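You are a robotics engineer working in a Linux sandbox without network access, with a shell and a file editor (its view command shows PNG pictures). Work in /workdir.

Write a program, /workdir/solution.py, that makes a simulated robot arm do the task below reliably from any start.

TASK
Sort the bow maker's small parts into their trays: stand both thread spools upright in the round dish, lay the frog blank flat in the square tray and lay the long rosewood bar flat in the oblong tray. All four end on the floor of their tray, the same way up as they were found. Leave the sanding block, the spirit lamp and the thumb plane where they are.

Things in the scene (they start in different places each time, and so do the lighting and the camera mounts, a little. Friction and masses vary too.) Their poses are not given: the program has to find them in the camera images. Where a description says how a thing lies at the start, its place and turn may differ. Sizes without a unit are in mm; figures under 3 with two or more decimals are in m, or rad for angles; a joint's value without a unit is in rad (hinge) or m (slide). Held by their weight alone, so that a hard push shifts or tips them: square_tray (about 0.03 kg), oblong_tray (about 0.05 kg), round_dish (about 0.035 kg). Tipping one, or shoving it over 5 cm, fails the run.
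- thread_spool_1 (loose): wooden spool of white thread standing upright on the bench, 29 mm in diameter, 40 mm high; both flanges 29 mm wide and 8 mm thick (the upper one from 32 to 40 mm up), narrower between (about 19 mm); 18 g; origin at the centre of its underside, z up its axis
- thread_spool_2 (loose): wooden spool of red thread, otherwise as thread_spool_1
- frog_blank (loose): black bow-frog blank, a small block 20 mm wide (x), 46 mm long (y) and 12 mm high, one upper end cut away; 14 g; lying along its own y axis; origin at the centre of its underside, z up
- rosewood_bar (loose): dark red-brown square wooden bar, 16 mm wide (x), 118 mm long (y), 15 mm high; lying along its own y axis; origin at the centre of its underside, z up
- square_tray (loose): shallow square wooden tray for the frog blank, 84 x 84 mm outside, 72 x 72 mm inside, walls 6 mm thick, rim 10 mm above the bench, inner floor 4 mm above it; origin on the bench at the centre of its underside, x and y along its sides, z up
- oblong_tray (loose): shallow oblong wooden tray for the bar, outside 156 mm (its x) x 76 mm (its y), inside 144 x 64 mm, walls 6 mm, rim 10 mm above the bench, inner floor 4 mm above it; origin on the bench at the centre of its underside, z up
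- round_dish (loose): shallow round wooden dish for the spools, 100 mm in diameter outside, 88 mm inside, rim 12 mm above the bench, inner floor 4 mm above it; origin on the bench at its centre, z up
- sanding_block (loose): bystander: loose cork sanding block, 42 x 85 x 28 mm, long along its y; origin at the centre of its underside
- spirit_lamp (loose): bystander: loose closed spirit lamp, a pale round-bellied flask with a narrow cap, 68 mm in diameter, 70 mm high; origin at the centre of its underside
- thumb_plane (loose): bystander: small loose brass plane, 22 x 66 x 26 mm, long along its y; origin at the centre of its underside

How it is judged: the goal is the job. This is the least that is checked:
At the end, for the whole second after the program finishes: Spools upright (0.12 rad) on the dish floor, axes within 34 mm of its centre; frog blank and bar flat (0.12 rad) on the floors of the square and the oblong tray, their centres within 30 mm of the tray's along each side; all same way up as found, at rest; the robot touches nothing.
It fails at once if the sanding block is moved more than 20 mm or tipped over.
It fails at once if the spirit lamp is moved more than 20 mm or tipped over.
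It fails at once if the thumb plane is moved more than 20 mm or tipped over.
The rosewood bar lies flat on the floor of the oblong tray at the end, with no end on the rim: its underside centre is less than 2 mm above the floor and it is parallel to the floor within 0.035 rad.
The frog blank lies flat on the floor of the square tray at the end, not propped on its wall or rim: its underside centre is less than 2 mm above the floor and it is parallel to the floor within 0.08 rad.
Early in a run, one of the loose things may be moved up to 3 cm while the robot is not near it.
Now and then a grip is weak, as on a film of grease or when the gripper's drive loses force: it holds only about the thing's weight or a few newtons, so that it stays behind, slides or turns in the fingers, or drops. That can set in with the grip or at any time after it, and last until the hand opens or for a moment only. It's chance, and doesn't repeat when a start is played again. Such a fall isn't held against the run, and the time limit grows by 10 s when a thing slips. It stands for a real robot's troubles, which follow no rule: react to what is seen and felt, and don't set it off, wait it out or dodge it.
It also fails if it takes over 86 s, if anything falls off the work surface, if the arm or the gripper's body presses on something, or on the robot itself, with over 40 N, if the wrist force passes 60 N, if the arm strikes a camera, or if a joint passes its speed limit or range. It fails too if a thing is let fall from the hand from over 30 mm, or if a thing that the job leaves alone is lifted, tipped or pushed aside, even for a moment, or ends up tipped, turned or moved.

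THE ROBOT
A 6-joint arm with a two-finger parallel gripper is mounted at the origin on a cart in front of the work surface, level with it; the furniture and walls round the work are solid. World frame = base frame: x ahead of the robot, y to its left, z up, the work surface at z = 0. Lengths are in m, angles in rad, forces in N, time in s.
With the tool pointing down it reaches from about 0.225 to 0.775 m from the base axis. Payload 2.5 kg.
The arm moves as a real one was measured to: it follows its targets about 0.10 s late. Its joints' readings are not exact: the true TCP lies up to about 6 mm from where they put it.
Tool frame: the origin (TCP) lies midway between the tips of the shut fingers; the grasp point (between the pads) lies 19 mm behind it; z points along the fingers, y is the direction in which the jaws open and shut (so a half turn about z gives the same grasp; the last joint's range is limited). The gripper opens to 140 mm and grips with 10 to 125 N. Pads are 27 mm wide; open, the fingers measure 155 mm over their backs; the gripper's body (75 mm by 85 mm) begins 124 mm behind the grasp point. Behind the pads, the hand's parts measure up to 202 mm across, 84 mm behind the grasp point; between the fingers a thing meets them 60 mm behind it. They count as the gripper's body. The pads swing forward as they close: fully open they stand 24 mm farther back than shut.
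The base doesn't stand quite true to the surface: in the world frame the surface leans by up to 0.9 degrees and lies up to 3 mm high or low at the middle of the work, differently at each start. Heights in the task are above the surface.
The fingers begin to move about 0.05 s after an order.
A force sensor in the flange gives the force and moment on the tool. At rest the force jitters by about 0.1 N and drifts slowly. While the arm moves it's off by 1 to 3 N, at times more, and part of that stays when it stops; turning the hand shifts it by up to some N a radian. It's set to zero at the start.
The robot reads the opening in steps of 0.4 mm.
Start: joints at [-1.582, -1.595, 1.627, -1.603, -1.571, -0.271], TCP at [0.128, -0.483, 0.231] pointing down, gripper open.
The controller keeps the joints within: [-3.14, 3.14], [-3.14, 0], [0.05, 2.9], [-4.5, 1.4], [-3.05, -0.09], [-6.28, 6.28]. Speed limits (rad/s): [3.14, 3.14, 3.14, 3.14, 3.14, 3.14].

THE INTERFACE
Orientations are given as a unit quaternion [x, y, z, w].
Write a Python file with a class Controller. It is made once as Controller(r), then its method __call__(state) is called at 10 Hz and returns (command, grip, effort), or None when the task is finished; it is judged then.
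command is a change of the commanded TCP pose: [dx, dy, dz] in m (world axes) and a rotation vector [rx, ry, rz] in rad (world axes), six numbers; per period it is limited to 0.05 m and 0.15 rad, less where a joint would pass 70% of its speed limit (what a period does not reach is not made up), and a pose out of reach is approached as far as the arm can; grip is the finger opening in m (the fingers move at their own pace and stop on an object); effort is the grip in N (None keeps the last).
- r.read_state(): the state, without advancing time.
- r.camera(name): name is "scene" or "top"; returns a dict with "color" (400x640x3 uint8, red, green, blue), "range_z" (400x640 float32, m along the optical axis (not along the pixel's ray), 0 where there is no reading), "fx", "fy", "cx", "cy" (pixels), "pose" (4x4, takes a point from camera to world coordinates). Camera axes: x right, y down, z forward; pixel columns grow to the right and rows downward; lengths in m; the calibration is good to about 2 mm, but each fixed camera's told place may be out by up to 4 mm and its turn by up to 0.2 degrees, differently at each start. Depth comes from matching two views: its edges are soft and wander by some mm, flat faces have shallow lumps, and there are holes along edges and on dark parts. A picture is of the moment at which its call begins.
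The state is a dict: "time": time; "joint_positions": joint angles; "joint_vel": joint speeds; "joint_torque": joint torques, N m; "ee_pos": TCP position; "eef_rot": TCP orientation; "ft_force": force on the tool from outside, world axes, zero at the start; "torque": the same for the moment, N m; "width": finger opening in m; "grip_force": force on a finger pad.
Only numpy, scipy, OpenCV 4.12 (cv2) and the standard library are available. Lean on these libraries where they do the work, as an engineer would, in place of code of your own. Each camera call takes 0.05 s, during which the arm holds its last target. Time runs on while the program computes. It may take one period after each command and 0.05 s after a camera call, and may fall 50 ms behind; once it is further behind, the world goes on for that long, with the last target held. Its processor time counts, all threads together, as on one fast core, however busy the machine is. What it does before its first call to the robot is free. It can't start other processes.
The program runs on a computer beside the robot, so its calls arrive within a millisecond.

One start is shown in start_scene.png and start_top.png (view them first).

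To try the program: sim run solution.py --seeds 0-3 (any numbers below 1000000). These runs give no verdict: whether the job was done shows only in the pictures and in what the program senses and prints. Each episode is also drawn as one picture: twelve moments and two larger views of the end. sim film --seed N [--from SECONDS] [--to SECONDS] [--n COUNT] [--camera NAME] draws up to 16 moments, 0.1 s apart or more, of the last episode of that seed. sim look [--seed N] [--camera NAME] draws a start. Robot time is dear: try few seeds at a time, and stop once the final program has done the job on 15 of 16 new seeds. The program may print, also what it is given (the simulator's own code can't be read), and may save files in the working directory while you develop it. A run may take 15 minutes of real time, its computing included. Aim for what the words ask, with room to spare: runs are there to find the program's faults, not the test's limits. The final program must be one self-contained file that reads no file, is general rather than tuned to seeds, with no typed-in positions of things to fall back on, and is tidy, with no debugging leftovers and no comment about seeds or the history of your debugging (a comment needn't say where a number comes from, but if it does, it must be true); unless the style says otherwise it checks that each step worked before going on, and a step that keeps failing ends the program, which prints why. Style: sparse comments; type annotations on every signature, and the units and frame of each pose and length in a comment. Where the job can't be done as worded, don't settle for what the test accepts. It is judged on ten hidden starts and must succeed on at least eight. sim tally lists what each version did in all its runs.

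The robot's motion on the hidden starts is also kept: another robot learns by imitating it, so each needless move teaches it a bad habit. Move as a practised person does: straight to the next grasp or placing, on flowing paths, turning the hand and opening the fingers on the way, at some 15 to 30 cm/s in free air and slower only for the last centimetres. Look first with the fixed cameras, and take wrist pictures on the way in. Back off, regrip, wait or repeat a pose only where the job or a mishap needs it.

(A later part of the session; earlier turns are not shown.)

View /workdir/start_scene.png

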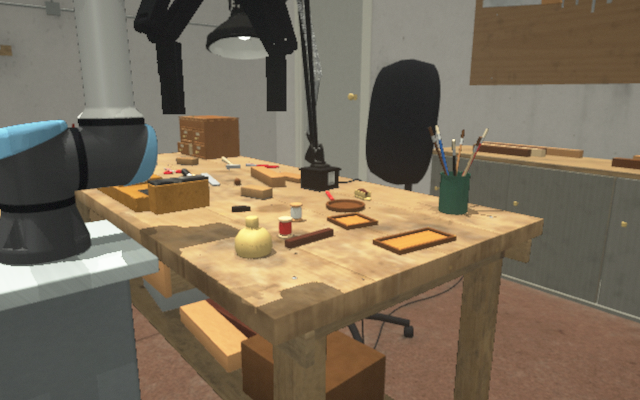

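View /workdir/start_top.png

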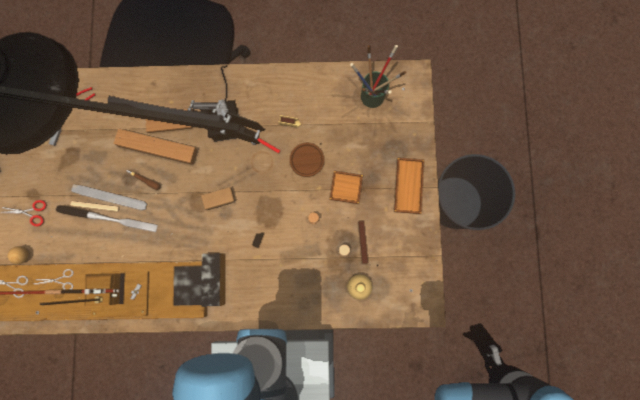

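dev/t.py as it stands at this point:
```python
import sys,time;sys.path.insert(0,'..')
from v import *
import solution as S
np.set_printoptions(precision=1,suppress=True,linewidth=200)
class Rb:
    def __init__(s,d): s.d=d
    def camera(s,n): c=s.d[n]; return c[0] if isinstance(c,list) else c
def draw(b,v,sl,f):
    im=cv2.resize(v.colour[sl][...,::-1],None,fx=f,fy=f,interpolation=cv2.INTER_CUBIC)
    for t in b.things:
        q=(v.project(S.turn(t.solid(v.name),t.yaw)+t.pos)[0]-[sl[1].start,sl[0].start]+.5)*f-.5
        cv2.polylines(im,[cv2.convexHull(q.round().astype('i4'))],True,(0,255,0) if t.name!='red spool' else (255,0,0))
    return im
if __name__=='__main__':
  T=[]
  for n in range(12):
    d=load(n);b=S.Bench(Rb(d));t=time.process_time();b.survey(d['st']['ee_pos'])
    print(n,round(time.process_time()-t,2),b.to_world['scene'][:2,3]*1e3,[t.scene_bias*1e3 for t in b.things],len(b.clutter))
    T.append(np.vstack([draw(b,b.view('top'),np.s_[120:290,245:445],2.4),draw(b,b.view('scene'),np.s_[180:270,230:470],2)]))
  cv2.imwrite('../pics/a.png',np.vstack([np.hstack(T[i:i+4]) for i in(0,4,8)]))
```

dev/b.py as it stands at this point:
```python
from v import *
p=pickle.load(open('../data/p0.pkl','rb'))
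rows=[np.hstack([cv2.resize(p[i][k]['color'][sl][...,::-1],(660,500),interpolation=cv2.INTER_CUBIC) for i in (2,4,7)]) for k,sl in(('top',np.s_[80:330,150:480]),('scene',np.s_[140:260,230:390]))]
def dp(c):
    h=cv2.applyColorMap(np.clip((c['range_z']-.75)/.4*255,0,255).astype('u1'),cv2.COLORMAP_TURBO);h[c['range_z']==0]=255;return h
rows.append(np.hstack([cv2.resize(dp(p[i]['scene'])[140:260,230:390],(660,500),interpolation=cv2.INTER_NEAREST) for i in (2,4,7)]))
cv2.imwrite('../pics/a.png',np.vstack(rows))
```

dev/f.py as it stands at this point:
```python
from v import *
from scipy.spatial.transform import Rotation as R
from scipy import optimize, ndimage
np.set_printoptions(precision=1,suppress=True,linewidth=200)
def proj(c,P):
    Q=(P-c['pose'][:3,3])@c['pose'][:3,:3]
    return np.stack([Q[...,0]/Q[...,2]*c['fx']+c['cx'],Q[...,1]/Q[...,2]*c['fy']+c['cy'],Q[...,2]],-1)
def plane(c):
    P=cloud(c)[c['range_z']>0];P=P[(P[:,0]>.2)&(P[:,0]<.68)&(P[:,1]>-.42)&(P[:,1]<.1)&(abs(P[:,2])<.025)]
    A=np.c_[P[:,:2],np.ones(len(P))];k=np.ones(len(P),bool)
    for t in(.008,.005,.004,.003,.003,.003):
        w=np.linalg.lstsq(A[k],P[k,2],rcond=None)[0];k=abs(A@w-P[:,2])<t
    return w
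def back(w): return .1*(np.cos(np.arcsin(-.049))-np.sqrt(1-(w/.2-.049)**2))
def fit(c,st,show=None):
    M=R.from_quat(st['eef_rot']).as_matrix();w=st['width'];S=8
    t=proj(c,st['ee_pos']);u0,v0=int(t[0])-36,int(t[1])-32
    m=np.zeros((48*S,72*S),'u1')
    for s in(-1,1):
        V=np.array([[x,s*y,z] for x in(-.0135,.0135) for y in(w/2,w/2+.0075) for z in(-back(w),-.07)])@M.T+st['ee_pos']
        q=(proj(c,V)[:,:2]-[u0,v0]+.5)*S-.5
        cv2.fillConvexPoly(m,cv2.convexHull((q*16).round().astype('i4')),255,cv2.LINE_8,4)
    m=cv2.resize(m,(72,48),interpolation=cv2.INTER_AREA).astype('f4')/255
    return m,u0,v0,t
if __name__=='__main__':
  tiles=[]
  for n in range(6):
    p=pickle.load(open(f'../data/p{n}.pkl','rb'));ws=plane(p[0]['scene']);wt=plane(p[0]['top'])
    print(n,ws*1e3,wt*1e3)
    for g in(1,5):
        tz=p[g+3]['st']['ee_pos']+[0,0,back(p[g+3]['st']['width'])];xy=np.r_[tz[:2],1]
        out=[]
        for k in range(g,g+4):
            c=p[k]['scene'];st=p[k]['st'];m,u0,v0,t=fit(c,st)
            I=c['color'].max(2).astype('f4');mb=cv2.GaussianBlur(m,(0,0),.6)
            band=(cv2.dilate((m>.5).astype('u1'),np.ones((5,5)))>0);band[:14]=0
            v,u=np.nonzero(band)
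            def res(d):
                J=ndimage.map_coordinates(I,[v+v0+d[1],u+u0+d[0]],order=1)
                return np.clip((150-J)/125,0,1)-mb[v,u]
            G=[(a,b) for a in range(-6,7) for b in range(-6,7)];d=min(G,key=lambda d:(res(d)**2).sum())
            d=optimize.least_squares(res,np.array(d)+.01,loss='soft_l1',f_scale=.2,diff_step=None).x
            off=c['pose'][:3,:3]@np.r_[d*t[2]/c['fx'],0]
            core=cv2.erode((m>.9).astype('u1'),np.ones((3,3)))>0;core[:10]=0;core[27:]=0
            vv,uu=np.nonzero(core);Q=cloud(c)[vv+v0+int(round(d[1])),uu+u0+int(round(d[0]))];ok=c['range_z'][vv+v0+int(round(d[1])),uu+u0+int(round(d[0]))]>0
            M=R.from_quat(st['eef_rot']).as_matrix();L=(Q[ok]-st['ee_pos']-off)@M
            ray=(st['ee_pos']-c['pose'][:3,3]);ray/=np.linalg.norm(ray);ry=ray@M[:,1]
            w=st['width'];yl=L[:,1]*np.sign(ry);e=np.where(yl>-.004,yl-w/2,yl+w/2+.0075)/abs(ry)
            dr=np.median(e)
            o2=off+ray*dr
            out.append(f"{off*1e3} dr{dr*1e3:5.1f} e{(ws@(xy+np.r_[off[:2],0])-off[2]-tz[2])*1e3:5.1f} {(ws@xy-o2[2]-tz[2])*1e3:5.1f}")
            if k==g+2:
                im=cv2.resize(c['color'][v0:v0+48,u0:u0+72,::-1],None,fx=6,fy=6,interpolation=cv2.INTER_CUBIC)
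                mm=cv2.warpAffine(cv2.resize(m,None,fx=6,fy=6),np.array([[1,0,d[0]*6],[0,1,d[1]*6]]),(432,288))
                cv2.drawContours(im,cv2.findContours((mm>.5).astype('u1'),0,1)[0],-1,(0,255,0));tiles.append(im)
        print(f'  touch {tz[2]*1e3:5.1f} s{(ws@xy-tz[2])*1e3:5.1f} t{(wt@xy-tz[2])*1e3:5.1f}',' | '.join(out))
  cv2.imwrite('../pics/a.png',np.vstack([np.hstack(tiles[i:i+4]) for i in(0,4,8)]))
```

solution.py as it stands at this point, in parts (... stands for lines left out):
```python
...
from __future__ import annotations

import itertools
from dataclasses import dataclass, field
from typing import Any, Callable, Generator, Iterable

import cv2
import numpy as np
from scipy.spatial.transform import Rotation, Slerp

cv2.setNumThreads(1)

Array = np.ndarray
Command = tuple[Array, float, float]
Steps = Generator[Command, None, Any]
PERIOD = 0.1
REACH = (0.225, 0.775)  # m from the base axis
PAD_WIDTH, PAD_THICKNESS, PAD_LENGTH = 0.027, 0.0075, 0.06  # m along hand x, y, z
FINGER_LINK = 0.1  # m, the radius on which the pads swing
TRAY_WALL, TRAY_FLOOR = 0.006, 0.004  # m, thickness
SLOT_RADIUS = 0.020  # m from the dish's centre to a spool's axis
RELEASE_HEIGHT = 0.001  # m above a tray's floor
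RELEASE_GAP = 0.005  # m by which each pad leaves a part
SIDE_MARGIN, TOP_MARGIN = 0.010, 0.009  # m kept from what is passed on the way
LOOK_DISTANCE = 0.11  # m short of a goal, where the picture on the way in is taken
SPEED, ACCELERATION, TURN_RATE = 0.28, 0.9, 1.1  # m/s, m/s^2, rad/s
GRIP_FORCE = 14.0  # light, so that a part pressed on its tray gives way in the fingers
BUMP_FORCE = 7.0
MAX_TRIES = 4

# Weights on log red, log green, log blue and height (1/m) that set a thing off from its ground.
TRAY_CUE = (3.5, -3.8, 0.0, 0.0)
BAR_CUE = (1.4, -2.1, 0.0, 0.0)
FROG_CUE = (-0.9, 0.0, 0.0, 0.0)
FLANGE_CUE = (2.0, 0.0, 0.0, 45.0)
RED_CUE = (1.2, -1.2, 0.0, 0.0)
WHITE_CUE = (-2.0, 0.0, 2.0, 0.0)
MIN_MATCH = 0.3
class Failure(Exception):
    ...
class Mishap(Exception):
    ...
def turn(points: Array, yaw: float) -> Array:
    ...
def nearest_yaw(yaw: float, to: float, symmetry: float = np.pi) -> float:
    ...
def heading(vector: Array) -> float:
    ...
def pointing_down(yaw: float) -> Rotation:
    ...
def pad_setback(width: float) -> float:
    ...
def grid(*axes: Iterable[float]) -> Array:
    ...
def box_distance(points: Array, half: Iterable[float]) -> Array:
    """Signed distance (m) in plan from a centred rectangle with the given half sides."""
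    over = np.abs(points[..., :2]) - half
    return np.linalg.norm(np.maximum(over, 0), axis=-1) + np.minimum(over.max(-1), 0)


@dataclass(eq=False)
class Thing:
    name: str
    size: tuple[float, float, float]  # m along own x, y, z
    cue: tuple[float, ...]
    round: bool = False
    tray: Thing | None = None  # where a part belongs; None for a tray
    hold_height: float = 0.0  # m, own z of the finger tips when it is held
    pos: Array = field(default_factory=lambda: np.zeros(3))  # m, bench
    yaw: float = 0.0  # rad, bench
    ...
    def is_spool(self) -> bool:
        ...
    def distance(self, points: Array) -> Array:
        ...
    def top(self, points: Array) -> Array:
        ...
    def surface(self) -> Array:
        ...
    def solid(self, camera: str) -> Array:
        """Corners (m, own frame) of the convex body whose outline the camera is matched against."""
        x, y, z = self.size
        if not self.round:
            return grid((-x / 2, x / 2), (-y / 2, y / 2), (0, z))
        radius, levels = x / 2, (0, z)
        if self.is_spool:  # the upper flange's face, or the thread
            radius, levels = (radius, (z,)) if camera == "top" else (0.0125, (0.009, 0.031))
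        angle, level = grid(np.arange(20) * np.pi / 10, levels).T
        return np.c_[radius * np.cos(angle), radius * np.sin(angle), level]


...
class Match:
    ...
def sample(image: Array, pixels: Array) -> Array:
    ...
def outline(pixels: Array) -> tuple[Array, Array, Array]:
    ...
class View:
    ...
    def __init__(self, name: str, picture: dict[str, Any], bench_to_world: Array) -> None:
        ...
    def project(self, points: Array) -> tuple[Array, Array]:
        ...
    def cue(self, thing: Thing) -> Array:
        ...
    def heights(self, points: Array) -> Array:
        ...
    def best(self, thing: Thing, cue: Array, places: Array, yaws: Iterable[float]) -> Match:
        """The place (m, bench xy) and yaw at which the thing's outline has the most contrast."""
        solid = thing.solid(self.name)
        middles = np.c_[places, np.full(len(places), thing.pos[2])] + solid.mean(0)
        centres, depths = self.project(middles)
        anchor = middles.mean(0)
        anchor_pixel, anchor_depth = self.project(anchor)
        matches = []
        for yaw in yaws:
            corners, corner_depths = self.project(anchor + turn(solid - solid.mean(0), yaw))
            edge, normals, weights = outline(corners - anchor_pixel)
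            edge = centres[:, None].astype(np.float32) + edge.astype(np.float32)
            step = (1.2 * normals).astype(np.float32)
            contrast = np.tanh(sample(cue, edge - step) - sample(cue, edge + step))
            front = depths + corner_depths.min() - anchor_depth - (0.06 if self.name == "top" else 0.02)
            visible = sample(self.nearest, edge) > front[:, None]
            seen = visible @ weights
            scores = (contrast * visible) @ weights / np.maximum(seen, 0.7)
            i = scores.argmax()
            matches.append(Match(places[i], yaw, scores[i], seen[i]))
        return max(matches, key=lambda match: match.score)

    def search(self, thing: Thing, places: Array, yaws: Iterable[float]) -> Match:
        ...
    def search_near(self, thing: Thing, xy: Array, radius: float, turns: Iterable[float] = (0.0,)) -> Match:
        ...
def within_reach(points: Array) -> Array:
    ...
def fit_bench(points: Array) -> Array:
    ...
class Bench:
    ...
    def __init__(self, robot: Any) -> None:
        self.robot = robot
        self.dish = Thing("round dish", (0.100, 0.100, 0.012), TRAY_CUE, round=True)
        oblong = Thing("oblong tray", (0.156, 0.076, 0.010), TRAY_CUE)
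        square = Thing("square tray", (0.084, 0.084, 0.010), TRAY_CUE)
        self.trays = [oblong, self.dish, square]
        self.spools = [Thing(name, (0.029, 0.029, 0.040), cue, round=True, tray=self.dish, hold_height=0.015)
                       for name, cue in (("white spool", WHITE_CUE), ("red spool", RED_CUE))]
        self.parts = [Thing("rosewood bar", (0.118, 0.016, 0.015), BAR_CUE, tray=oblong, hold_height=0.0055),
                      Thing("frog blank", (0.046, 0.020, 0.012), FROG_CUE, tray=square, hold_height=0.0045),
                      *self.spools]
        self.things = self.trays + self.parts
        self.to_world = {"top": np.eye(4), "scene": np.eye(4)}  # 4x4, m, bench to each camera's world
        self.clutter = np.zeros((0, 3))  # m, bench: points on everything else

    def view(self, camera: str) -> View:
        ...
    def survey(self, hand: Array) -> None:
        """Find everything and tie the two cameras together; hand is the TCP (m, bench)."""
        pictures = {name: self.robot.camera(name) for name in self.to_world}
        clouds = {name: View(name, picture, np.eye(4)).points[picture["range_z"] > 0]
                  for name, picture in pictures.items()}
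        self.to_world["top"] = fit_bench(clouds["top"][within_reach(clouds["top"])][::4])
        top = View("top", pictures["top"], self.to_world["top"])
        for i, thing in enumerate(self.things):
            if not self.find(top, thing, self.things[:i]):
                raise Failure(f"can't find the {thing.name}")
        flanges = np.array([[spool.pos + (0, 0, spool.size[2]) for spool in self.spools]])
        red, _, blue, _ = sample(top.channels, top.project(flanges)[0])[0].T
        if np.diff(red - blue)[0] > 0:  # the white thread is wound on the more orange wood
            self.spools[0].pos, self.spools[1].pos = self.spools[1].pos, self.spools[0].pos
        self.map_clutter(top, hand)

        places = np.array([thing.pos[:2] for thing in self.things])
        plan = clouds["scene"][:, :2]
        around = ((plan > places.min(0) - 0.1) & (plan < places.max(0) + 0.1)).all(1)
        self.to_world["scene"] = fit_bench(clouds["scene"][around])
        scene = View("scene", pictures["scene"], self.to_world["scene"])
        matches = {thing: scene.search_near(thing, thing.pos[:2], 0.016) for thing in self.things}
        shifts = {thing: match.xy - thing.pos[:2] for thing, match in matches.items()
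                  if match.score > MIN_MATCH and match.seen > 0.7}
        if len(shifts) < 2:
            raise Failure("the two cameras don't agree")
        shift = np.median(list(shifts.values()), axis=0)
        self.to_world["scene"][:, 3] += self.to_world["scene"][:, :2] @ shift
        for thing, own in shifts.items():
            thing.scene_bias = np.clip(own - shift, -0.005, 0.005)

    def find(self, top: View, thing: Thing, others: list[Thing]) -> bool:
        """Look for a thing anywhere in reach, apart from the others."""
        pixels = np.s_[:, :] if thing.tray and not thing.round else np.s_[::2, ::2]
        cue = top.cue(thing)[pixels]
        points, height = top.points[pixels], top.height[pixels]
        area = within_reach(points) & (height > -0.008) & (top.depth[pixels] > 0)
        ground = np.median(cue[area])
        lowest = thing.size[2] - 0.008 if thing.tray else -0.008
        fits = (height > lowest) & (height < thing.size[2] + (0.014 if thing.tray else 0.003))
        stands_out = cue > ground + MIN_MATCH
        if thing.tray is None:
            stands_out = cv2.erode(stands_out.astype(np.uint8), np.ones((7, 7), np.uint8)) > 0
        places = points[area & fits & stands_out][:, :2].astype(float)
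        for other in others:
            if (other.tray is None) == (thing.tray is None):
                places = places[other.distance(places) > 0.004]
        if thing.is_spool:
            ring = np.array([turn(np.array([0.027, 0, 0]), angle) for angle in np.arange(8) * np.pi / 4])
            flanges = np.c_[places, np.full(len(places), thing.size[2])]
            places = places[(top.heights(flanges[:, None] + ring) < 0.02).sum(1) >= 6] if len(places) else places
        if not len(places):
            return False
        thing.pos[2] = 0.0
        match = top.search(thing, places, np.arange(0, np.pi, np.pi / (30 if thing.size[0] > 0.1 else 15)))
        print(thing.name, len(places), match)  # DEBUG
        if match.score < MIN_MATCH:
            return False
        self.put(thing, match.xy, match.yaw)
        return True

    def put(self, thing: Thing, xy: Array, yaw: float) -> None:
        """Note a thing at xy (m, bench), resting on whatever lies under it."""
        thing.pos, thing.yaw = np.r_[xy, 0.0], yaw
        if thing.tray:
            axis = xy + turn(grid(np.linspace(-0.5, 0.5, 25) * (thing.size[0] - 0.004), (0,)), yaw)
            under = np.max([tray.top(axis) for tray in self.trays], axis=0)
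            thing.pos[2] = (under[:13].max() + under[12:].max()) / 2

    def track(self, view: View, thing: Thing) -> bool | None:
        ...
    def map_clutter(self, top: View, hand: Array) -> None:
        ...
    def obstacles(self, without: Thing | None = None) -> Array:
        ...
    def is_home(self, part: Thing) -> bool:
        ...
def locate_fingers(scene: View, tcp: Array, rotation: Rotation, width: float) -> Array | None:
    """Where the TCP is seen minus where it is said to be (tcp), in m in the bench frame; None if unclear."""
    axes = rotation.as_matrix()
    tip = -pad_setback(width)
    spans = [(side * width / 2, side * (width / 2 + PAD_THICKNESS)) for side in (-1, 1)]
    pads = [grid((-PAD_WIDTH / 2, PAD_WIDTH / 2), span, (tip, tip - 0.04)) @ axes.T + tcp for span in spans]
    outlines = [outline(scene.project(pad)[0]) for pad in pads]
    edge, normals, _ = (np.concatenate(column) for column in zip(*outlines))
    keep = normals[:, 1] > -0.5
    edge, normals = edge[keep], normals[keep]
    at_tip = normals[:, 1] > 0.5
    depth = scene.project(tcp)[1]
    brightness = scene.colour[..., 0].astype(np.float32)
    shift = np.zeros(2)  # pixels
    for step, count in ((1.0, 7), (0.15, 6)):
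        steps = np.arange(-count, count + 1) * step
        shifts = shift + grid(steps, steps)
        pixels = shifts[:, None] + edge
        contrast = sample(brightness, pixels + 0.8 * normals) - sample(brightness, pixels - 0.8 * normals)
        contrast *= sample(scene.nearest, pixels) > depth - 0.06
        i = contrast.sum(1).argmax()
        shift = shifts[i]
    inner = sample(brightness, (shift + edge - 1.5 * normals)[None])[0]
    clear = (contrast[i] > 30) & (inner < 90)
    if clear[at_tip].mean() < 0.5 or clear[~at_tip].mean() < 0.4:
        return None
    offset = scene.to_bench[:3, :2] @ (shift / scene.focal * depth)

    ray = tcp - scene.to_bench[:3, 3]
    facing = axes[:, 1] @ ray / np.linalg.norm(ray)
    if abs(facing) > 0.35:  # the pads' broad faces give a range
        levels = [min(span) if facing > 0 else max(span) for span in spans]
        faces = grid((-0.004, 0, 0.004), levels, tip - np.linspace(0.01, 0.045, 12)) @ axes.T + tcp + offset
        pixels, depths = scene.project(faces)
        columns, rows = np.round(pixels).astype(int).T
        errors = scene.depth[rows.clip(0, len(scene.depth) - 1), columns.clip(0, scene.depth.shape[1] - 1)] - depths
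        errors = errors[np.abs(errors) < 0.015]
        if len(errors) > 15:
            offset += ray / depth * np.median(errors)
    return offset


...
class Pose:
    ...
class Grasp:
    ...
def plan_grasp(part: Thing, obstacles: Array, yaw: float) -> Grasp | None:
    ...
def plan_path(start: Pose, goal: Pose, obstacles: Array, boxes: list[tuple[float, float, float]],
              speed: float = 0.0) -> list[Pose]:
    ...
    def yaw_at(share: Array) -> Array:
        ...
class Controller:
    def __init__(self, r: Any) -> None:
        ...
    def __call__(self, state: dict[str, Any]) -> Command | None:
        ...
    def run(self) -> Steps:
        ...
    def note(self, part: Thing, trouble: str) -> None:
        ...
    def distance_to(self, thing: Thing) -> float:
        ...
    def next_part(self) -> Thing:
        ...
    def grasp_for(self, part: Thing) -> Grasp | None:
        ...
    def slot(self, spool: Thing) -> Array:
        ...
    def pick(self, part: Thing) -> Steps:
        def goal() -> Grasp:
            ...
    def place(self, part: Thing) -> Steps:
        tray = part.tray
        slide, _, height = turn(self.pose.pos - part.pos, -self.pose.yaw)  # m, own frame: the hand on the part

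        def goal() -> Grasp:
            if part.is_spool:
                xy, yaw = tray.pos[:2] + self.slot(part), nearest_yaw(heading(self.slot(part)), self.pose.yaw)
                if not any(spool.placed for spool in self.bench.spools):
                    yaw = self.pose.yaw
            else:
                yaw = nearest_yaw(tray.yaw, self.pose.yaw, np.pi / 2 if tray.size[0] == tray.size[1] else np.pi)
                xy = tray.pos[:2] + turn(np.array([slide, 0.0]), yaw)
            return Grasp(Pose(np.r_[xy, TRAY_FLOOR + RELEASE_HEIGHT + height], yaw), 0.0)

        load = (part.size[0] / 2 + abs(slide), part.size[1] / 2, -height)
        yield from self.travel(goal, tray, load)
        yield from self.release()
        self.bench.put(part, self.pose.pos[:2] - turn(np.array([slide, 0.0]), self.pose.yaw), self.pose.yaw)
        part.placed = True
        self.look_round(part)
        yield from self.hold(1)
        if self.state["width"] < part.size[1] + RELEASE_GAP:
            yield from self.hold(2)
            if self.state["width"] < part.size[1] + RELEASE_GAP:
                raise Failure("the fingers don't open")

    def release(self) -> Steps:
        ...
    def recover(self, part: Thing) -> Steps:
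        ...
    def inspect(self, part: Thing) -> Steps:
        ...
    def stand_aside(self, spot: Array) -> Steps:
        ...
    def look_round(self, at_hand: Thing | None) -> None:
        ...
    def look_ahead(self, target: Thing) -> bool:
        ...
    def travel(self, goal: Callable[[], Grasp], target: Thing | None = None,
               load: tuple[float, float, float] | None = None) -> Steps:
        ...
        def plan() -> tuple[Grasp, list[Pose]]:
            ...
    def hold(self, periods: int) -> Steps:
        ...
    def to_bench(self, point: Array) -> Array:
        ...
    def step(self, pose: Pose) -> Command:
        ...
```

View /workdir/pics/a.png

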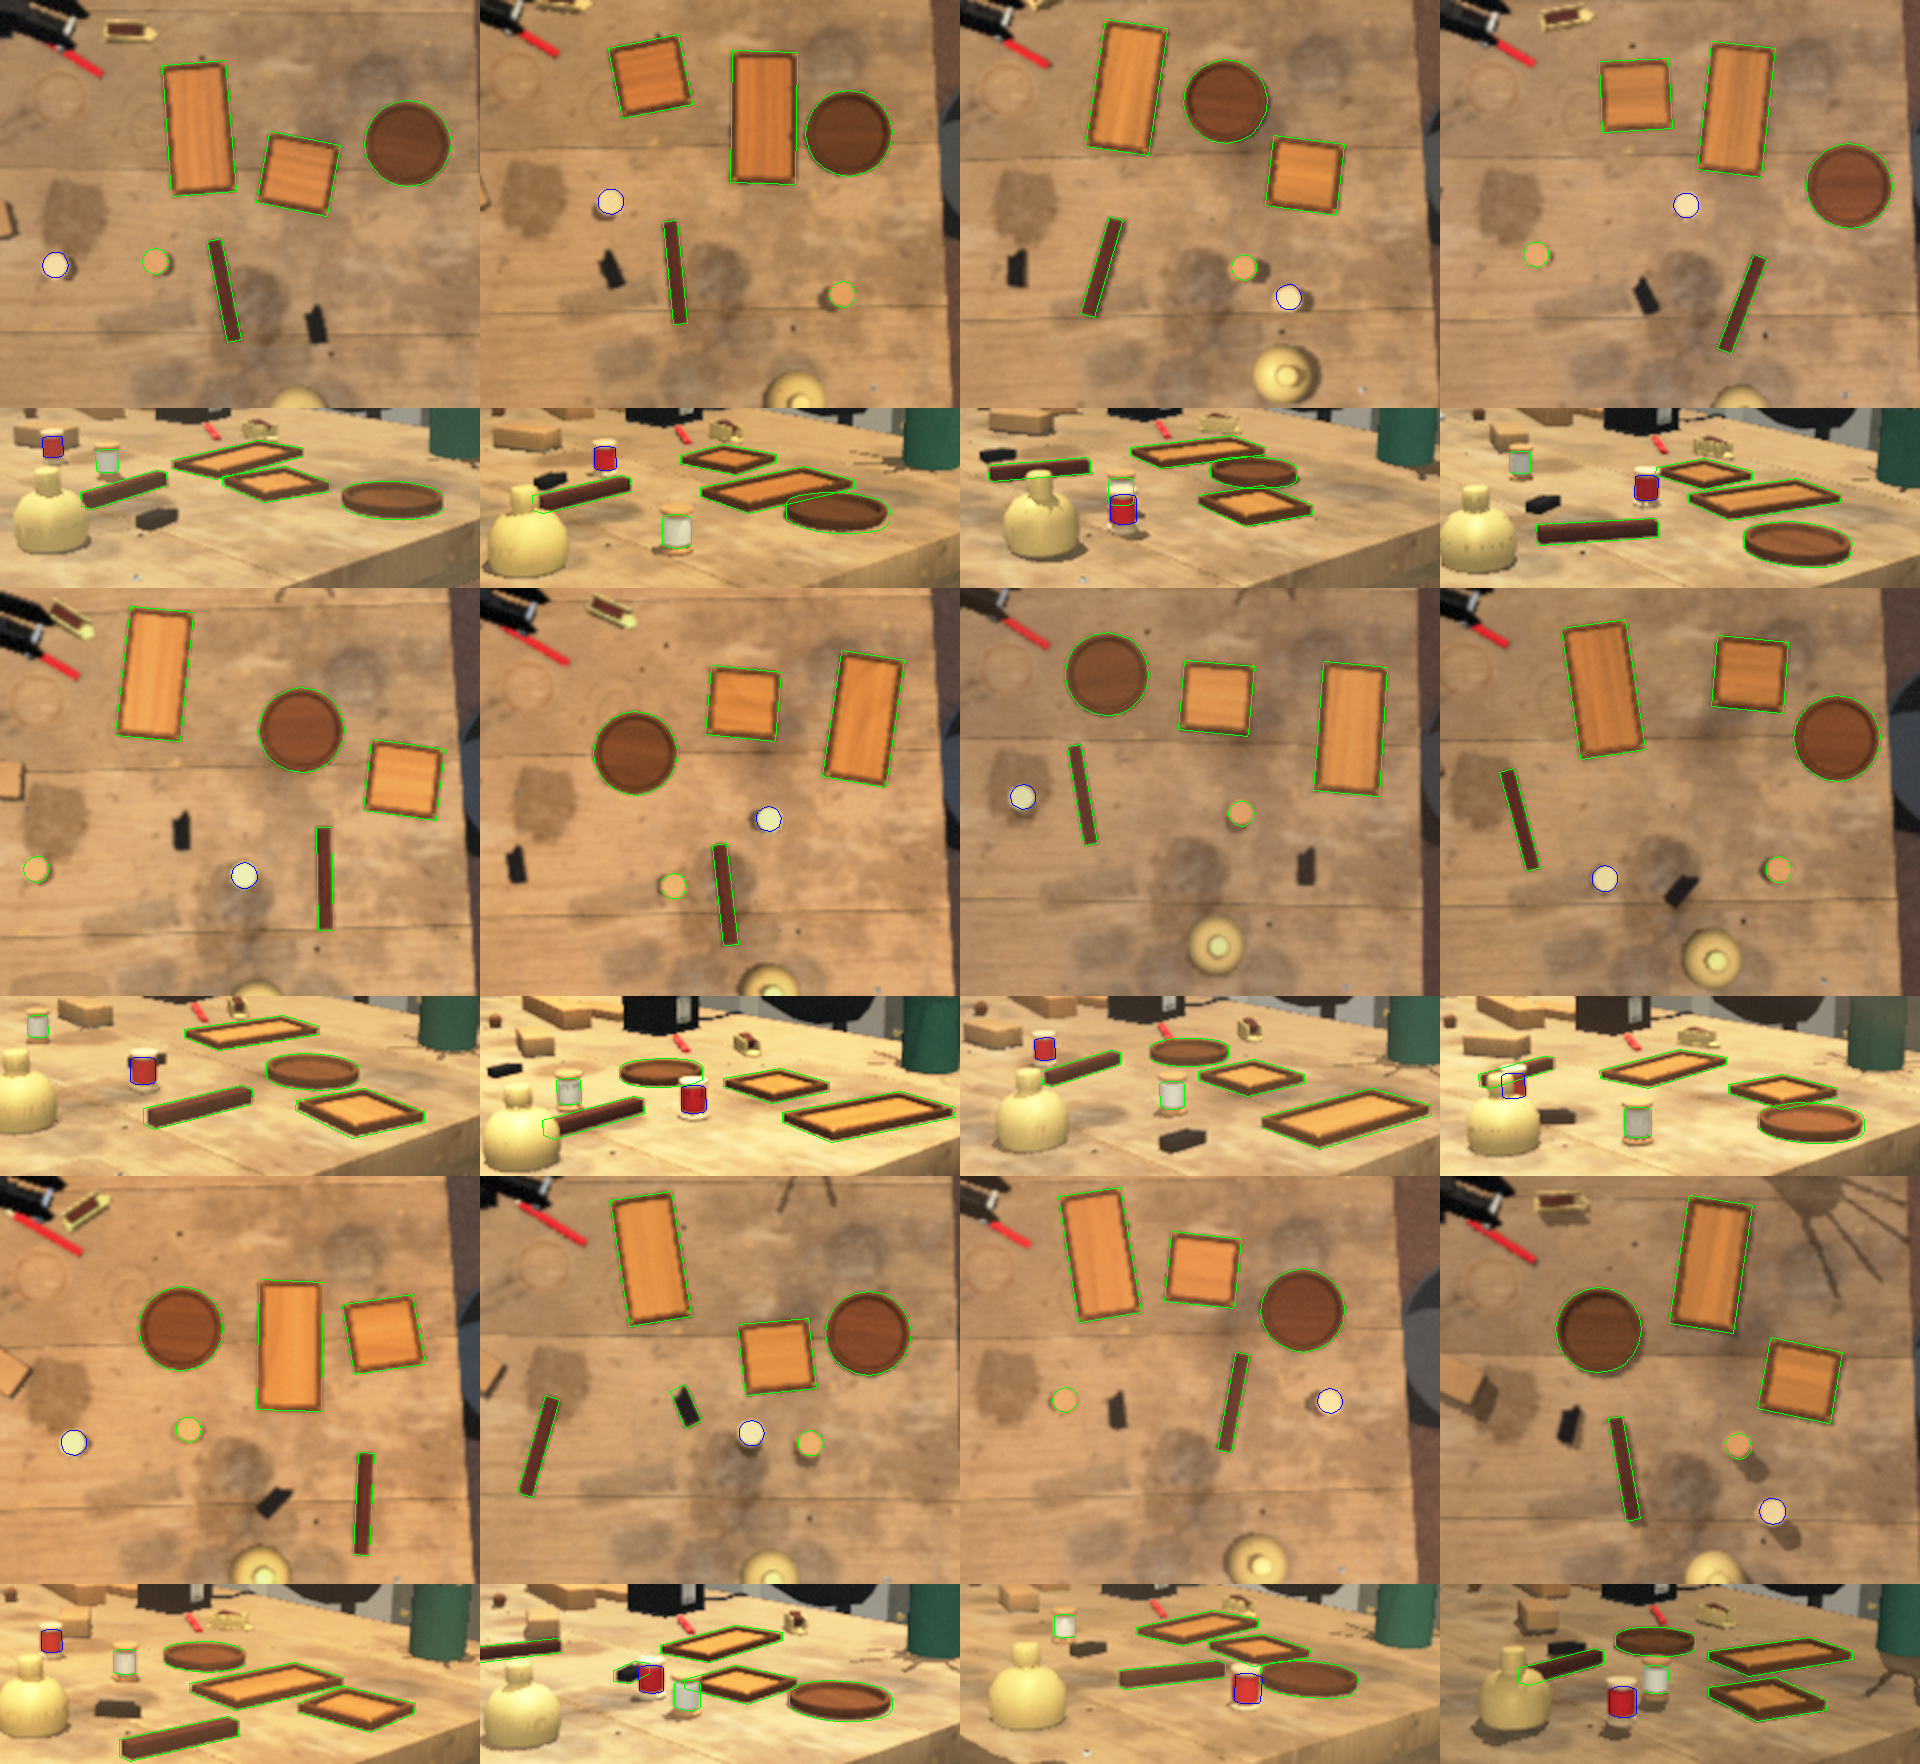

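```bash
cd /workdir/dev; cat > u.py <<'E'
from t import *
np.set_printoptions(precision=3)
T=[];Z=[];Z2=[]
for n in range(12):
    d=load(n);b=S.Bench(Rb(d));b.survey(d['st']['ee_pos']);f=b.parts[1]
    print('F',n,f.pos,f.yaw,[t.pos[:2] for t in b.things])
    v=b.view('top')
    if n<2:T.append(draw(b,v,np.s_[60:340,0:440],2.25))
    r=cv2.blur(v.colour[170:290,260:420].sum(2).astype('f4'),(4,4));y,x=np.unravel_index(r.argmin(),r.shape);y+=170;x+=260
    Z.append(cv2.resize(v.colour[y-15:y+15,x-15:x+15,::-1],(165,165),interpolation=cv2.INTER_CUBIC))
    s=b.view('scene');x,y=s.project(v.points[y,x].astype(float))[0].astype(int)
    Z2.append(cv2.resize(s.colour[y-18:y+18,x-18:x+18,::-1],(165,165),interpolation=cv2.INTER_CUBIC))
cv2.imwrite('../pics/a.png',np.vstack([np.hstack(T),np.hstack(Z),np.hstack(Z2)]))
E
python3 u.py | grep ^F | sed 's/array//g'
```

View /workdir/pics/a.png

```text
F 0 [0.52  0.541 0.   ] 1.316637061435917 [([ 0.617, -0.146]), ([ 0.599, -0.393]), ([ 0.562, -0.264]), ([ 0.425, -0.176]), ([0.52 , 0.541]), ([ 0.456, -0.097]), ([0.451, 0.016])]
F 1 [0.512 0.544 0.   ] 1.316637061435917 [([ 0.594, -0.268]), ([ 0.574, -0.367]), ([ 0.646, -0.135]), ([ 0.414, -0.16 ]), ([0.512, 0.544]), ([ 0.385, -0.347]), ([ 0.494, -0.088])]
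F 2 [0.519 0.542 0.   ] 1.3466370614359173 [([ 0.652, -0.125]), ([ 0.63 , -0.243]), ([ 0.537, -0.334]), ([ 0.435, -0.09 ]), ([0.519, 0.542]), ([ 0.427, -0.255]), ([ 0.392, -0.304])]
F 3 [0.515 0.539 0.   ] 1.3616370614359172 [([ 0.621, -0.277]), ([ 0.525, -0.408]), ([ 0.639, -0.156]), ([ 0.387, -0.277]), ([0.515, 0.539]), ([ 0.445, -0.039]), ([ 0.5  , -0.212])]
F 4 [0.513 0.542 0.   ] 1.3316370614359172 [([ 0.676, -0.122]), ([ 0.602, -0.293]), ([ 0.539, -0.41 ]), ([ 0.426, -0.311]), ([0.513, 0.542]), ([0.445, 0.018]), ([ 0.43 , -0.216])]
F 5 [0.516 0.54  0.   ] 1.3166370614359173 [([ 0.603, -0.387]), ([ 0.565, -0.111]), ([ 0.624, -0.242]), ([ 0.393, -0.214]), ([0.516, 0.54 ]), ([ 0.403, -0.154]), ([ 0.478, -0.266])]
F 6 [0.514 0.541 0.   ] 1.3910765716752367 [([ 0.587, -0.398]), ([ 0.647, -0.103]), ([ 0.62 , -0.236]), ([ 0.499, -0.078]), ([0.514, 0.541]), ([ 0.478, -0.265]), ([ 0.491, -0.012])]
F 7 [0.516 0.542 0.   ] 1.3016370614359172 [([ 0.626, -0.142]), ([ 0.564, -0.416]), ([ 0.641, -0.316]), ([ 0.472, -0.044]), ([0.516, 0.542]), ([ 0.409, -0.337]), ([ 0.401, -0.141])]
F 8 [0.515 0.541 0.   ] 1.3460765716752365 [([ 0.558, -0.279]), ([ 0.582, -0.149]), ([ 0.568, -0.392]), ([ 0.368, -0.356]), ([0.515, 0.541]), ([ 0.457, -0.154]), ([ 0.445, -0.022])]
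F 9 [ 0.485 -0.153  0.   ] 0.40387902047863905 [([ 0.665, -0.109]), ([ 0.575, -0.37 ]), ([ 0.546, -0.261]), ([0.436, 0.02 ]), ([ 0.485, -0.153]), ([ 0.44 , -0.296]), ([ 0.451, -0.228])]
F 10 [0.516 0.542 0.   ] 1.3616370614359172 [([ 0.665, -0.114]), ([ 0.589, -0.356]), ([ 0.642, -0.238]), ([ 0.48 , -0.268]), ([0.516, 0.542]), ([ 0.485, -0.07 ]), ([ 0.476, -0.378])]
F 11 [0.509 0.539 0.   ] 1.3466370614359173 [([ 0.67 , -0.242]), ([ 0.588, -0.109]), ([ 0.53 , -0.345]), ([ 0.425, -0.141]), ([0.509, 0.539]), ([ 0.449, -0.269]), ([ 0.376, -0.306])]
```

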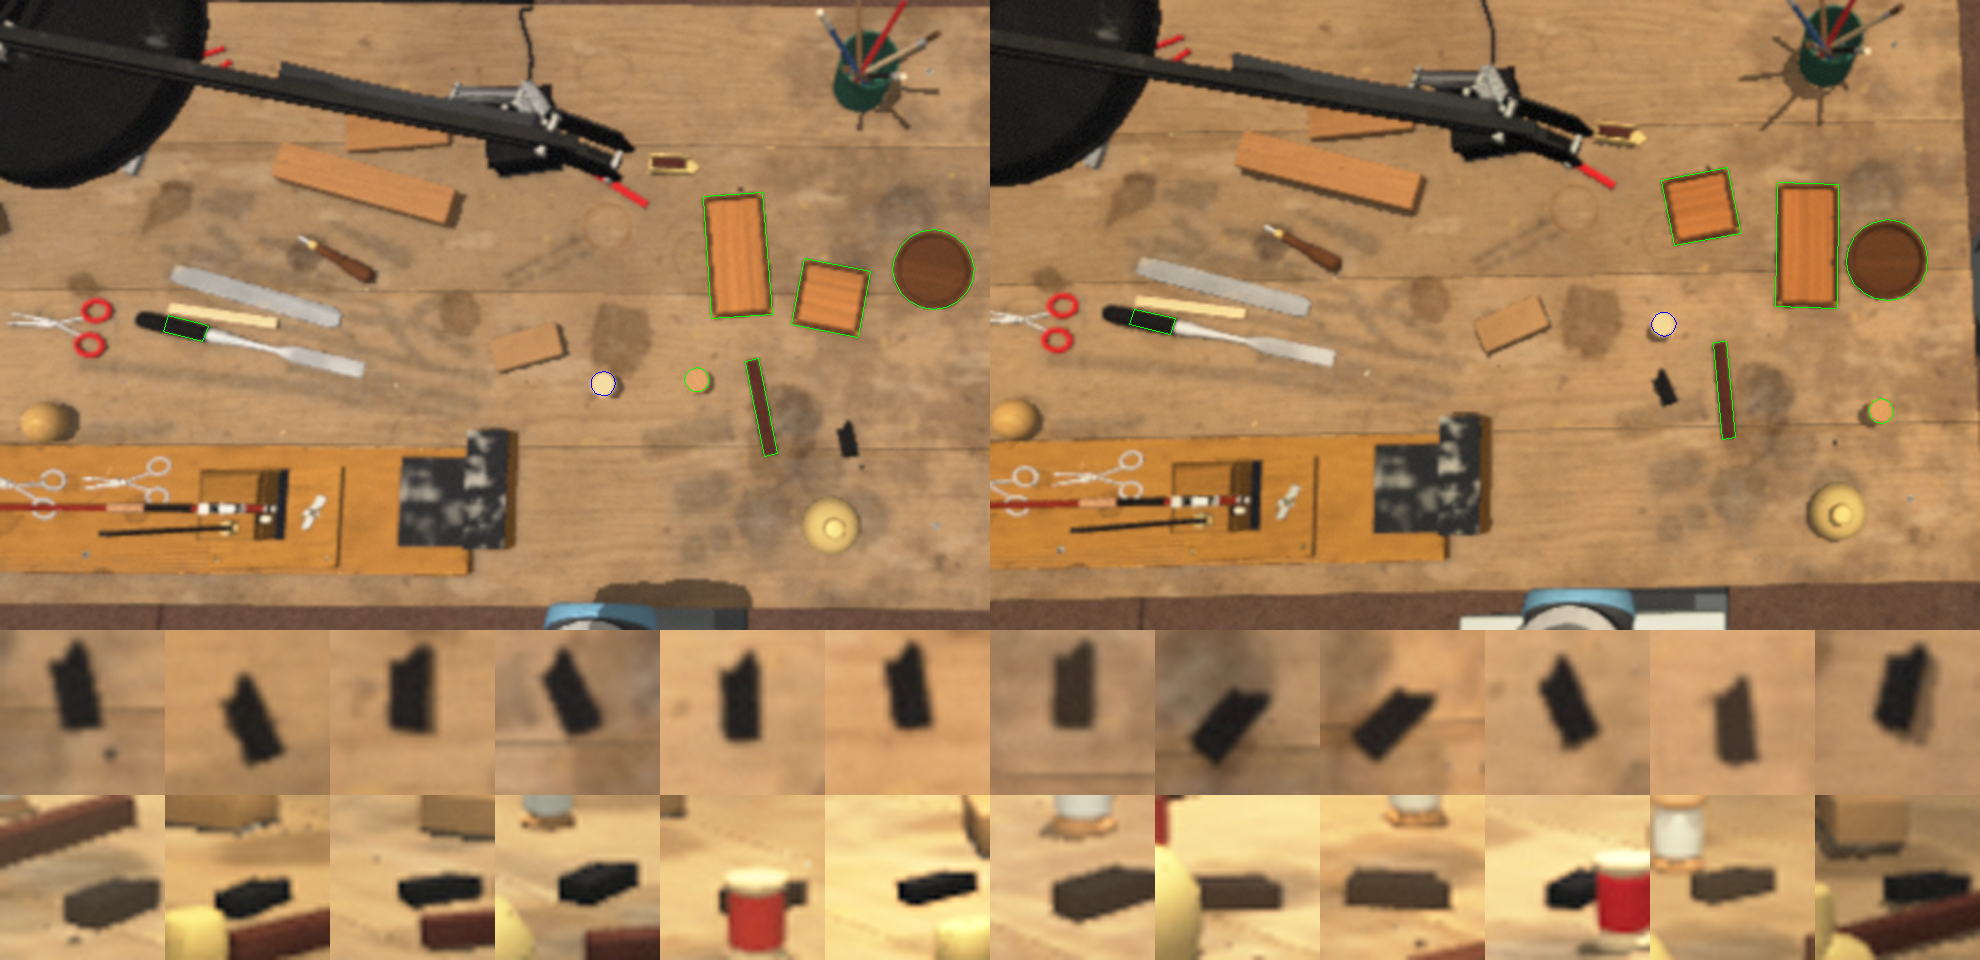

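```bash
cd /workdir; python3 - <<'E'
s=open('solution.py').read()
def rep(a,b):
    global s
    assert s.count(a)==1,a
    s=s.replace(a,b)
rep('''    pos: Array = field(default_factory=lambda: np.zeros(3))  # m, bench
''','''    corners: tuple[tuple[float, float], ...] = ()  # m, own xy, if it isn't a rectangle or a circle
    pos: Array = field(default_factory=lambda: np.zeros(3))  # m, bench
''')
rep('''        if not self.round:
            return grid((-x / 2, x / 2), (-y''','''        if self.corners:
            return np.array([(*corner, level) for corner in self.corners for level in (0, z)])
        if not self.round:
            return grid((-x / 2, x / 2), (-y''')
rep('''tray=square, hold_height=0.0045),''','''tray=square, hold_height=0.0045,
                            corners=FROG_CORNERS),''')
rep('''MAX_TRIES = 4
''','''MAX_TRIES = 4
WORK_RADIUS = 0.5  # m round the trays, where their parts are sought
FROG_CORNERS = ((-0.023, -0.01), (0.023, -0.01), (0.023, -0.005), (0.011, 0.01), (-0.023, 0.01))  # m, own xy
''')
rep('''        for other in others:
            if (other''','''        if thing.tray:
            middle = np.mean([tray.pos[:2] for tray in self.trays], axis=0)
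            places = places[np.linalg.norm(places - middle, axis=1) < WORK_RADIUS]
        for other in others:
            if (other''')
rep("np.arange(0, np.pi, np.pi / (30 if thing.size[0] > 0.1 else 15)))","np.arange(30) * np.pi / (15 if thing.corners else 30))")
rep("thing.pos[:2], 0.016)","thing.pos[:2], 0.024)")
rep('''        middles = np.c_[places, np.full(len(places), thing.pos[2])] + solid.mean(0)''','''        lift = np.array([0, 0, solid[:, 2].mean()])
        middles = np.c_[places, np.full(len(places), thing.pos[2])] + lift''')
rep("turn(solid - solid.mean(0), yaw)","turn(solid - lift, yaw)")
rep('''        print(thing.name, len(places), match)  # DEBUG''','''        print("   find", thing.name, len(places), (match.xy * 1e3).round(), round(match.yaw, 2), round(match.score, 2))  # DEBUG''')
rep('''        slide, _, height = turn(self.pose.pos - part.pos, -self.pose.yaw)  # m, own frame: the hand on the part
''','''        slide, _, height = turn(self.pose.pos - part.pos, -self.pose.yaw)  # m, hand frame: from part to tips
        twist = part.yaw - self.pose.yaw
''')
rep("self.pose.yaw), self.pose.yaw)\n        part.placed","self.pose.yaw), self.pose.yaw + twist)\n        part.placed")
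rep("grid((-0.004, 0, 0.004), levels","grid((-0.004, 0, 0.004), levels")
rep("import Rotation, Slerp","import Rotation")
open('solution.py','w').write(s)
E
cd dev; python3 t.py | grep -E "frog|^[0-9]" | sed 's/array//g'
cat > w.py <<'E'
from t import *
from f import back
import io,contextlib
from scipy.spatial.transform import Rotation as R
for n in range(6):
    p=pickle.load(open(f'../data/p{n}.pkl','rb'));rb=Rb(p[0]);b=S.Bench(rb)
    with contextlib.redirect_stdout(io.StringIO()): b.survey(p[0]['st']['ee_pos'])
    tb=lambda q:np.linalg.solve(b.to_world['scene'],np.r_[q,1])[:3]
    print('run',n)
    for k in range(1,9):
        rb.d=p[k];st=p[k]['st'];t0=time.process_time();sc=b.view('scene');g=4 if k<5 else 8
        tz=tb(p[g]['st']['ee_pos'])[2]+back(st['width'])
        o=S.locate_fingers(sc,tb(st['ee_pos']),R.from_quat(st['eef_rot']),st['width']);t1=time.process_time()
        a=[b.track(sc,t) for t in b.things];t2=time.process_time();top=b.view('top');c=[b.track(top,t) for t in b.things];t3=time.process_time();b.map_clutter(top,tb(st['ee_pos']))
        f=lambda a:''.join('-' if x is None else 'Y' if x else 'N' for x in a)
        print(' ',round(st['time'],1),None if o is None else (o*1e3,round(float(o[2]+tz)*1e3,1)),f(a),f(c),np.diff([t0,t1,t2,t3,time.process_time()])*1e3)
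E
python3 w.py
```

```text
   find frog blank 1138 [ 387. -281.] 0.19 0.66
0 0.52 [-5.  -5.5] [([1.5, 1.5]), ([3.5, 3.5]), ([1.5, 1.5]), ([-1.,  0.]), ([0., 0.]), ([-2., -4.]), ([-4., -5.])] 14460
   find frog blank 1316 [419. -85.] 0.37 0.7
1 0.31 [ -3.2 -15. ] [([0.8, 1.5]), ([3.7, 5. ]), ([-0.8,  0.5]), ([ 1.2, -0.5]), ([0., 0.]), ([-1.3, -1.5]), ([-3.8, -3.5])] 13815
   find frog blank 1303 [437.  10.] -0.06 0.71
2 0.3 [-10.3  -3.5] [([0.2, 0.5]), ([2.3, 4.5]), ([1.8, 2. ]), ([-0.2, -2. ]), ([-1.2, -5. ]), ([0., 0.]), ([-2.2, -0.5])] 13382
   find frog blank 666 [ 399. -163.] 0.42 0.67
3 0.28 [-3.5  3. ] [([0.5, 1. ]), ([3., 4.]), ([0., 0.]), ([2.5, 2. ]), ([-0.5, -1. ]), ([-2.5, -5. ]), ([-2., -3.])] 13904
   find frog blank 806 [ 487. -147.] 0.04 0.71
4 0.29 [-3.5 -3.8] [([-0.5,  0.3]), ([-0. ,  0.3]), ([2. , 0.8]), ([ 2.5, -0.3]), ([0., 0.]), ([-2.5, -4.7]), ([ 0. , -2.3])] 13988
   find frog blank 914 [434.  32.] 0.13 0.7
5 0.28 [-2.5 -5. ] [([1.5, 3. ]), ([0., 0.]), ([1., 2.]), ([0.5, 2.5]), ([-1. , -1.5]), ([-0.5, -0.5]), ([-1.5,  0. ])] 13471
   find frog blank 549 [ 421. -344.] -0.02 0.56
6 0.3 [-4.5 -2. ] [([1.5, 3. ]), ([-0.5,  0. ]), ([0.5, 1. ]), ([-1.5, -1.5]), ([2. , 2.5]), ([ 0. , -0.5]), ([-3., -3.])] 13189
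   find frog blank 669 [ 390. -230.] 5.58 0.66
7 0.33 [-5.2 -4.3] [([-0.2, -0.8]), ([0.2, 2.8]), ([0.2, 0.8]), ([0., 0.]), ([0., 0.]), ([-2.8, -2.8]), ([0., 0.])] 13761
   find frog blank 712 [ 375. -253.] 5.48 0.69
8 0.3 [ 0.  -1.5] [([0., 1.]), ([-2., -1.]), ([0.5, 1.5]), ([1. , 1.5]), ([0.5, 0. ]), ([-2.5, -4.5]), ([-5., -5.])] 14246
   find frog blank 698 [ 485. -153.] 0.43 0.73
9 0.26 [-10.8  -4.3] [([-1.7, -0.8]), ([1.3, 2.8]), ([0.7, 2.3]), ([1.8, 0.3]), ([0., 0.]), ([-2.2, -0.8]), ([-0.7, -0.3])] 13174
   find frog blank 952 [ 475. -130.] 0.06 0.58
10 0.27 [-3.5 -5. ] [([0., 0.]), ([1. , 3.5]), ([0., 0.]), ([1.5, 0.5]), ([ 0.5, -0.5]), ([-4., -4.]), ([-3.5,  0.5])] 13536
   find frog blank 1280 [476. -76.] 6.1 0.67
11 0.3 [ 0.5 -2.5] [([2. , 2.5]), ([-1.,  0.]), ([2. , 2.5]), ([0., 0.]), ([0., 0.]), ([ 0., -1.]), ([-1.5,  0. ])] 14118
run 0
  2.6 (array([ 0.4, -7.4,  5.5]), -0.4) YYYY-YY YYYYYYY [17.4 59.3 67.2  9.7]
   scene frog blank moved [-4. -7.] 0.2 [0.6 0.7 0.8 0.6]
   top frog blank moved [4. 7.] -0.2 [0.3 1.  0.7 1. ]
  2.9 (array([-0.1, -8. ,  5.7]), -0.1) YYYYYYY YYYYYYY [44.8 87.9 77.5  9.9]
  3.6 (array([-0.1, -8.1,  6.3]), 0.4) YYYY-YY YYYYYYY [ 9.9 57.7 74.1 10.5]
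   scene rosewood bar moved [-8. -1.] 0.1 [0.5 0.7 0.6 0.7]
   top rosewood bar moved [6.5 1. ] -0.09 [0.3 0.5 0.6 0.6]
  11.1 None YYYY-YY YYYYYYY [ 9.8 60.  61.9 10. ]
   scene frog blank moved [-3.5 -7. ] 0.18 [0.6 0.7 0.8 0.6]
   scene white spool moved [ -8.5 -16. ] 0.0 [0.  1.  0.6 1. ]
   top frog blank moved [4. 7.] -0.21 [0.3 1.  0.7 1. ]
  14.2 (array([  0.3, -11.6,   7. ]), -0.1) YYYYYYY YYYYYYY [11.3 55.8 63.4  9.4]
  14.5 (array([  0.5, -11.3,   7. ]), -0.1) YYYY-YY YYYYYYY [11.6 56.8 67.2  9.8]
  15.2 (array([ 1.5, -9.9,  6.4]), -0.7) YYYY-YY YYYYYYY [31.  54.1 60.   9. ]
   scene frog blank moved [-3.5 -7. ] 0.18 [0.6 0.7 0.8 0.6]
   top frog blank moved [3.5 7. ] -0.18 [0.3 1.  0.7 1. ]
  21.1 (array([ 2.1, -8.4,  5.1]), -2.0) YYYYYYY YYYYYYY [ 9.7 51.9 67.6 13.7]
run 1
  2.6 (array([ 2.8, -4.5,  6.9]), 0.8) -YYYYYY YYYY-YY [16.1 57.1 68.  10.6]
  2.9 None -YYYYYY YYYY-YY [ 9.3 53.4 61.6  9.6]
   scene red spool moved [11.  15.5] 0.0 [0.4 1.  0.6 1. ]
  3.6 (array([ 1.8, -5.6,  7.3]), 1.2) -Y-YYYY YYYY-YY [10.6 55.8 64.4 10.6]
  11.3 (array([ 2.4, -5. ,  6.6]), 0.5) -Y-YYYY YYYY-YY [10.3 59.2 69.  11.3]
  14.4 (array([ 5., -2.,  8.]), 0.2) YYYYYYY YYYYYYY [10.3 58.3 69.9 12. ]
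  14.7 (array([ 5.1, -1.8,  7.9]), 0.2) YYYYYYY YYYYYYY [12.7 63.1 69.8 11.4]
  15.4 (array([ 5.5, -0.9,  7. ]), -0.7) YYYYYYY YYYYYYY [12.4 63.1 70.6 11. ]
  20.6 (array([ 5.7, -1.2,  7.4]), -0.3) YYYYYYY YYYYYYY [11.9 61.8 67.7 10.5]
run 2
  2.6 (array([ 0.8, -0.8,  2.8]), 1.0) YYYYYY- YYYYYYY [12.  53.7 63.1  9.9]
  2.9 (array([ 0.7, -0.9,  2.7]), 0.9) YYYYYY- YYYYYYY [ 9.2 54.4 63.5  9.7]
  3.6 (array([ 1.2, -0.6,  3.6]), 1.8) YY-YYY- YYYYYYY [10.4 57.  62.1 10.3]
   scene white spool moved [-19.  -2.] 0.0 [0.1 1.  0.7 1. ]
  15.0 (array([ 0.9, -1.6,  2.4]), 0.6) YY--YY- YYYYYYY [11.2 59.4 63.1  9.6]
  18.1 (array([3.5, 2.1, 1.6]), -0.4) YYYYYYY YYYYYYY [ 9.  57.  63.7 10.2]
  18.4 (array([4. , 3. , 1.3]), -0.6) YYYYYYY YYYYYYY [10.7 56.9 64.   9.9]
  19.1 (array([2.6, 0. , 2. ]), 0.1) YYYYYYY YYYYYYY [10.4 56.8 63.1 10.6]
  28.8 None YYYYYYY YYYYYYY [ 9.7 55.9 61.1 10.5]
run 3
   scene frog blank moved [10. 19.] 0.03 [0.4 0.5 0.7 0.6]
   top frog blank moved [-0.5  8. ] -0.02 [0.3 1.  0.7 1. ]
  2.7 (array([-2.2, -3.1,  5.4]), 1.2) YYY-Y-Y YYYYYYY [ 9.8 58.1 62.6  9.7]
  3.0 (array([-1.4, -1.9,  4.5]), 0.2) YYY-Y-Y YYYYYYY [11.7 54.6 63.8  9.4]
   scene frog blank moved [ 0.  -5.5] 0.34 [0.6 0.7 0.8 0.7]
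   top frog blank moved [0. 6.] -0.34 [0.4 1.  0.7 1. ]
  3.7 None YYY-Y-Y YYYYYYY [10.4 54.3 64.2 10.3]
   scene frog blank moved [-0.5 -5.5] 0.42 [0.5 0.7 0.8 0.7]
   top frog blank moved [0.5 5.5] -0.42 [0.4 1.  0.7 1. ]
  12.6 None YYY-Y-Y YYYYYYY [ 9.  56.7 62.3  9.5]
   scene frog blank moved [ -3.5 -10. ] 0.42 [0.6 1.  0.8 0.9]
   top frog blank moved [ 3.5 10. ] -0.42 [0.2 1.  0.7 1. ]
  15.8 (array([-0.1, -1. ,  6. ]), 0.3) YYYNY-Y YYYYYYY [ 9.  52.6 62.2  9.7]
   scene frog blank moved [-3.5 -9.5] 0.42 [0.6 1.  0.8 0.9]
   top frog blank moved [3.5 9.5] -0.42 [0.2 1.  0.7 1. ]
  16.1 (array([-1. , -2.9,  6.1]), 0.4) YYYNY-Y YYYYYYY [ 9.7 57.  64.7 10.6]
   scene frog blank moved [-3.  -8.5] 0.42 [0.6 1.  0.8 0.9]
   top frog blank moved [3.  8.5] -0.42 [0.2 1.  0.7 1. ]
  16.8 (array([-1. , -3.6,  5.6]), -0.1) YYYNY-Y YYYYYYY [ 9.3 57.6 67.1 10.7]
   scene frog blank moved [-2.5 -7.5] 0.42 [0.6 1.  0.8 1. ]
   top frog blank moved [2.5 7.5] -0.42 [0.3 1.  0.7 1. ]
  23.7 (array([-1.1, -3.8,  5.8]), 0.1) YYYNY-Y YYYYYYY [11.2 55.6 66.  10.7]
run 4
  2.5 (array([-3.7, -4.5,  6. ]), 0.3) YYYY-Y- YYYYYYY [11.5 56.4 63.3 10. ]
  2.8 (array([-3.3, -4. ,  5.6]), -0.1) YYYY-Y- YYYYYYY [10.8 55.  63.5  9.8]
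  3.5 (array([-3.1, -4.1,  5.5]), -0.2) YYYY-Y- YYYYYYY [ 9.4 53.5 59.1 10.1]
   scene round dish moved [-7.5 17. ] 0.0 [0.3 0.8 0.6 1. ]
  8.5 (array([-4. , -5.3,  5.8]), 0.1) YYYY-Y- YYYYYYY [10.6 54.5 60.8 10. ]
  11.7 (array([-2.4, -3.8,  5.6]), 0.3) YYYY-YY YYYYYYY [10.2 55.8 60.2  9.6]
  12.0 (array([-1.7, -2.5,  5.2]), -0.0) YYYY-YY YYYYYYY [10.  54.2 60.4  9.7]
  12.7 (array([-2.7, -5.2,  5.8]), 0.5) YYYY-YY YYYYYYY [ 9.7 54.5 61.1 10.1]
  17.3 None YYYY-YY YYYYYYY [ 9.1 57.7 65.8 10. ]
run 5
   scene frog blank moved [ 15. -19.] 0.33 [0.1 0.9 0.8 0.7]
   top frog blank moved [4. 5.] -0.33 [0.4 1.  0.7 1. ]
  2.5 (array([ 0.7, -3.8,  5.2]), 2.0) Y-YYYY- YYYYYYY [ 9.8 53.1 60.3  9. ]
  2.8 (array([ 0.8, -3.7,  5.2]), 2.0) Y-YYYY- YYYYYYY [10.  54.6 61.1 11. ]
  3.5 (array([ 1.4, -3.4,  5.2]), 2.0) Y-YYYY- YYYYYYY [10.2 56.5 63.9  9.9]
  13.6 (array([ 1.5, -3.7,  4.6]), 1.3) Y-YYYY- YYYYYYY [ 9.5 56.8 64.9  9.9]
  16.9 (array([ 2. , -3.5,  4.7]), 1.2) YYYYYYY YYYYYYY [ 9.4 55.4 64.7 10.9]
  17.2 (array([ 2.8, -1.8,  3.9]), 0.4) YYYYYYY YYYYYYY [10.8 55.  68.1  9.5]
  17.9 (array([ 1. , -5.6,  5.4]), 1.8) YYYYYYY YYYYYYY [12.2 56.3 62.4  9.5]
  24.8 (array([ 0.7, -6.6,  5.1]), 1.5) YYYYYYY YYYYYYY [ 9.6 57.3 63.1 10.2]
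```

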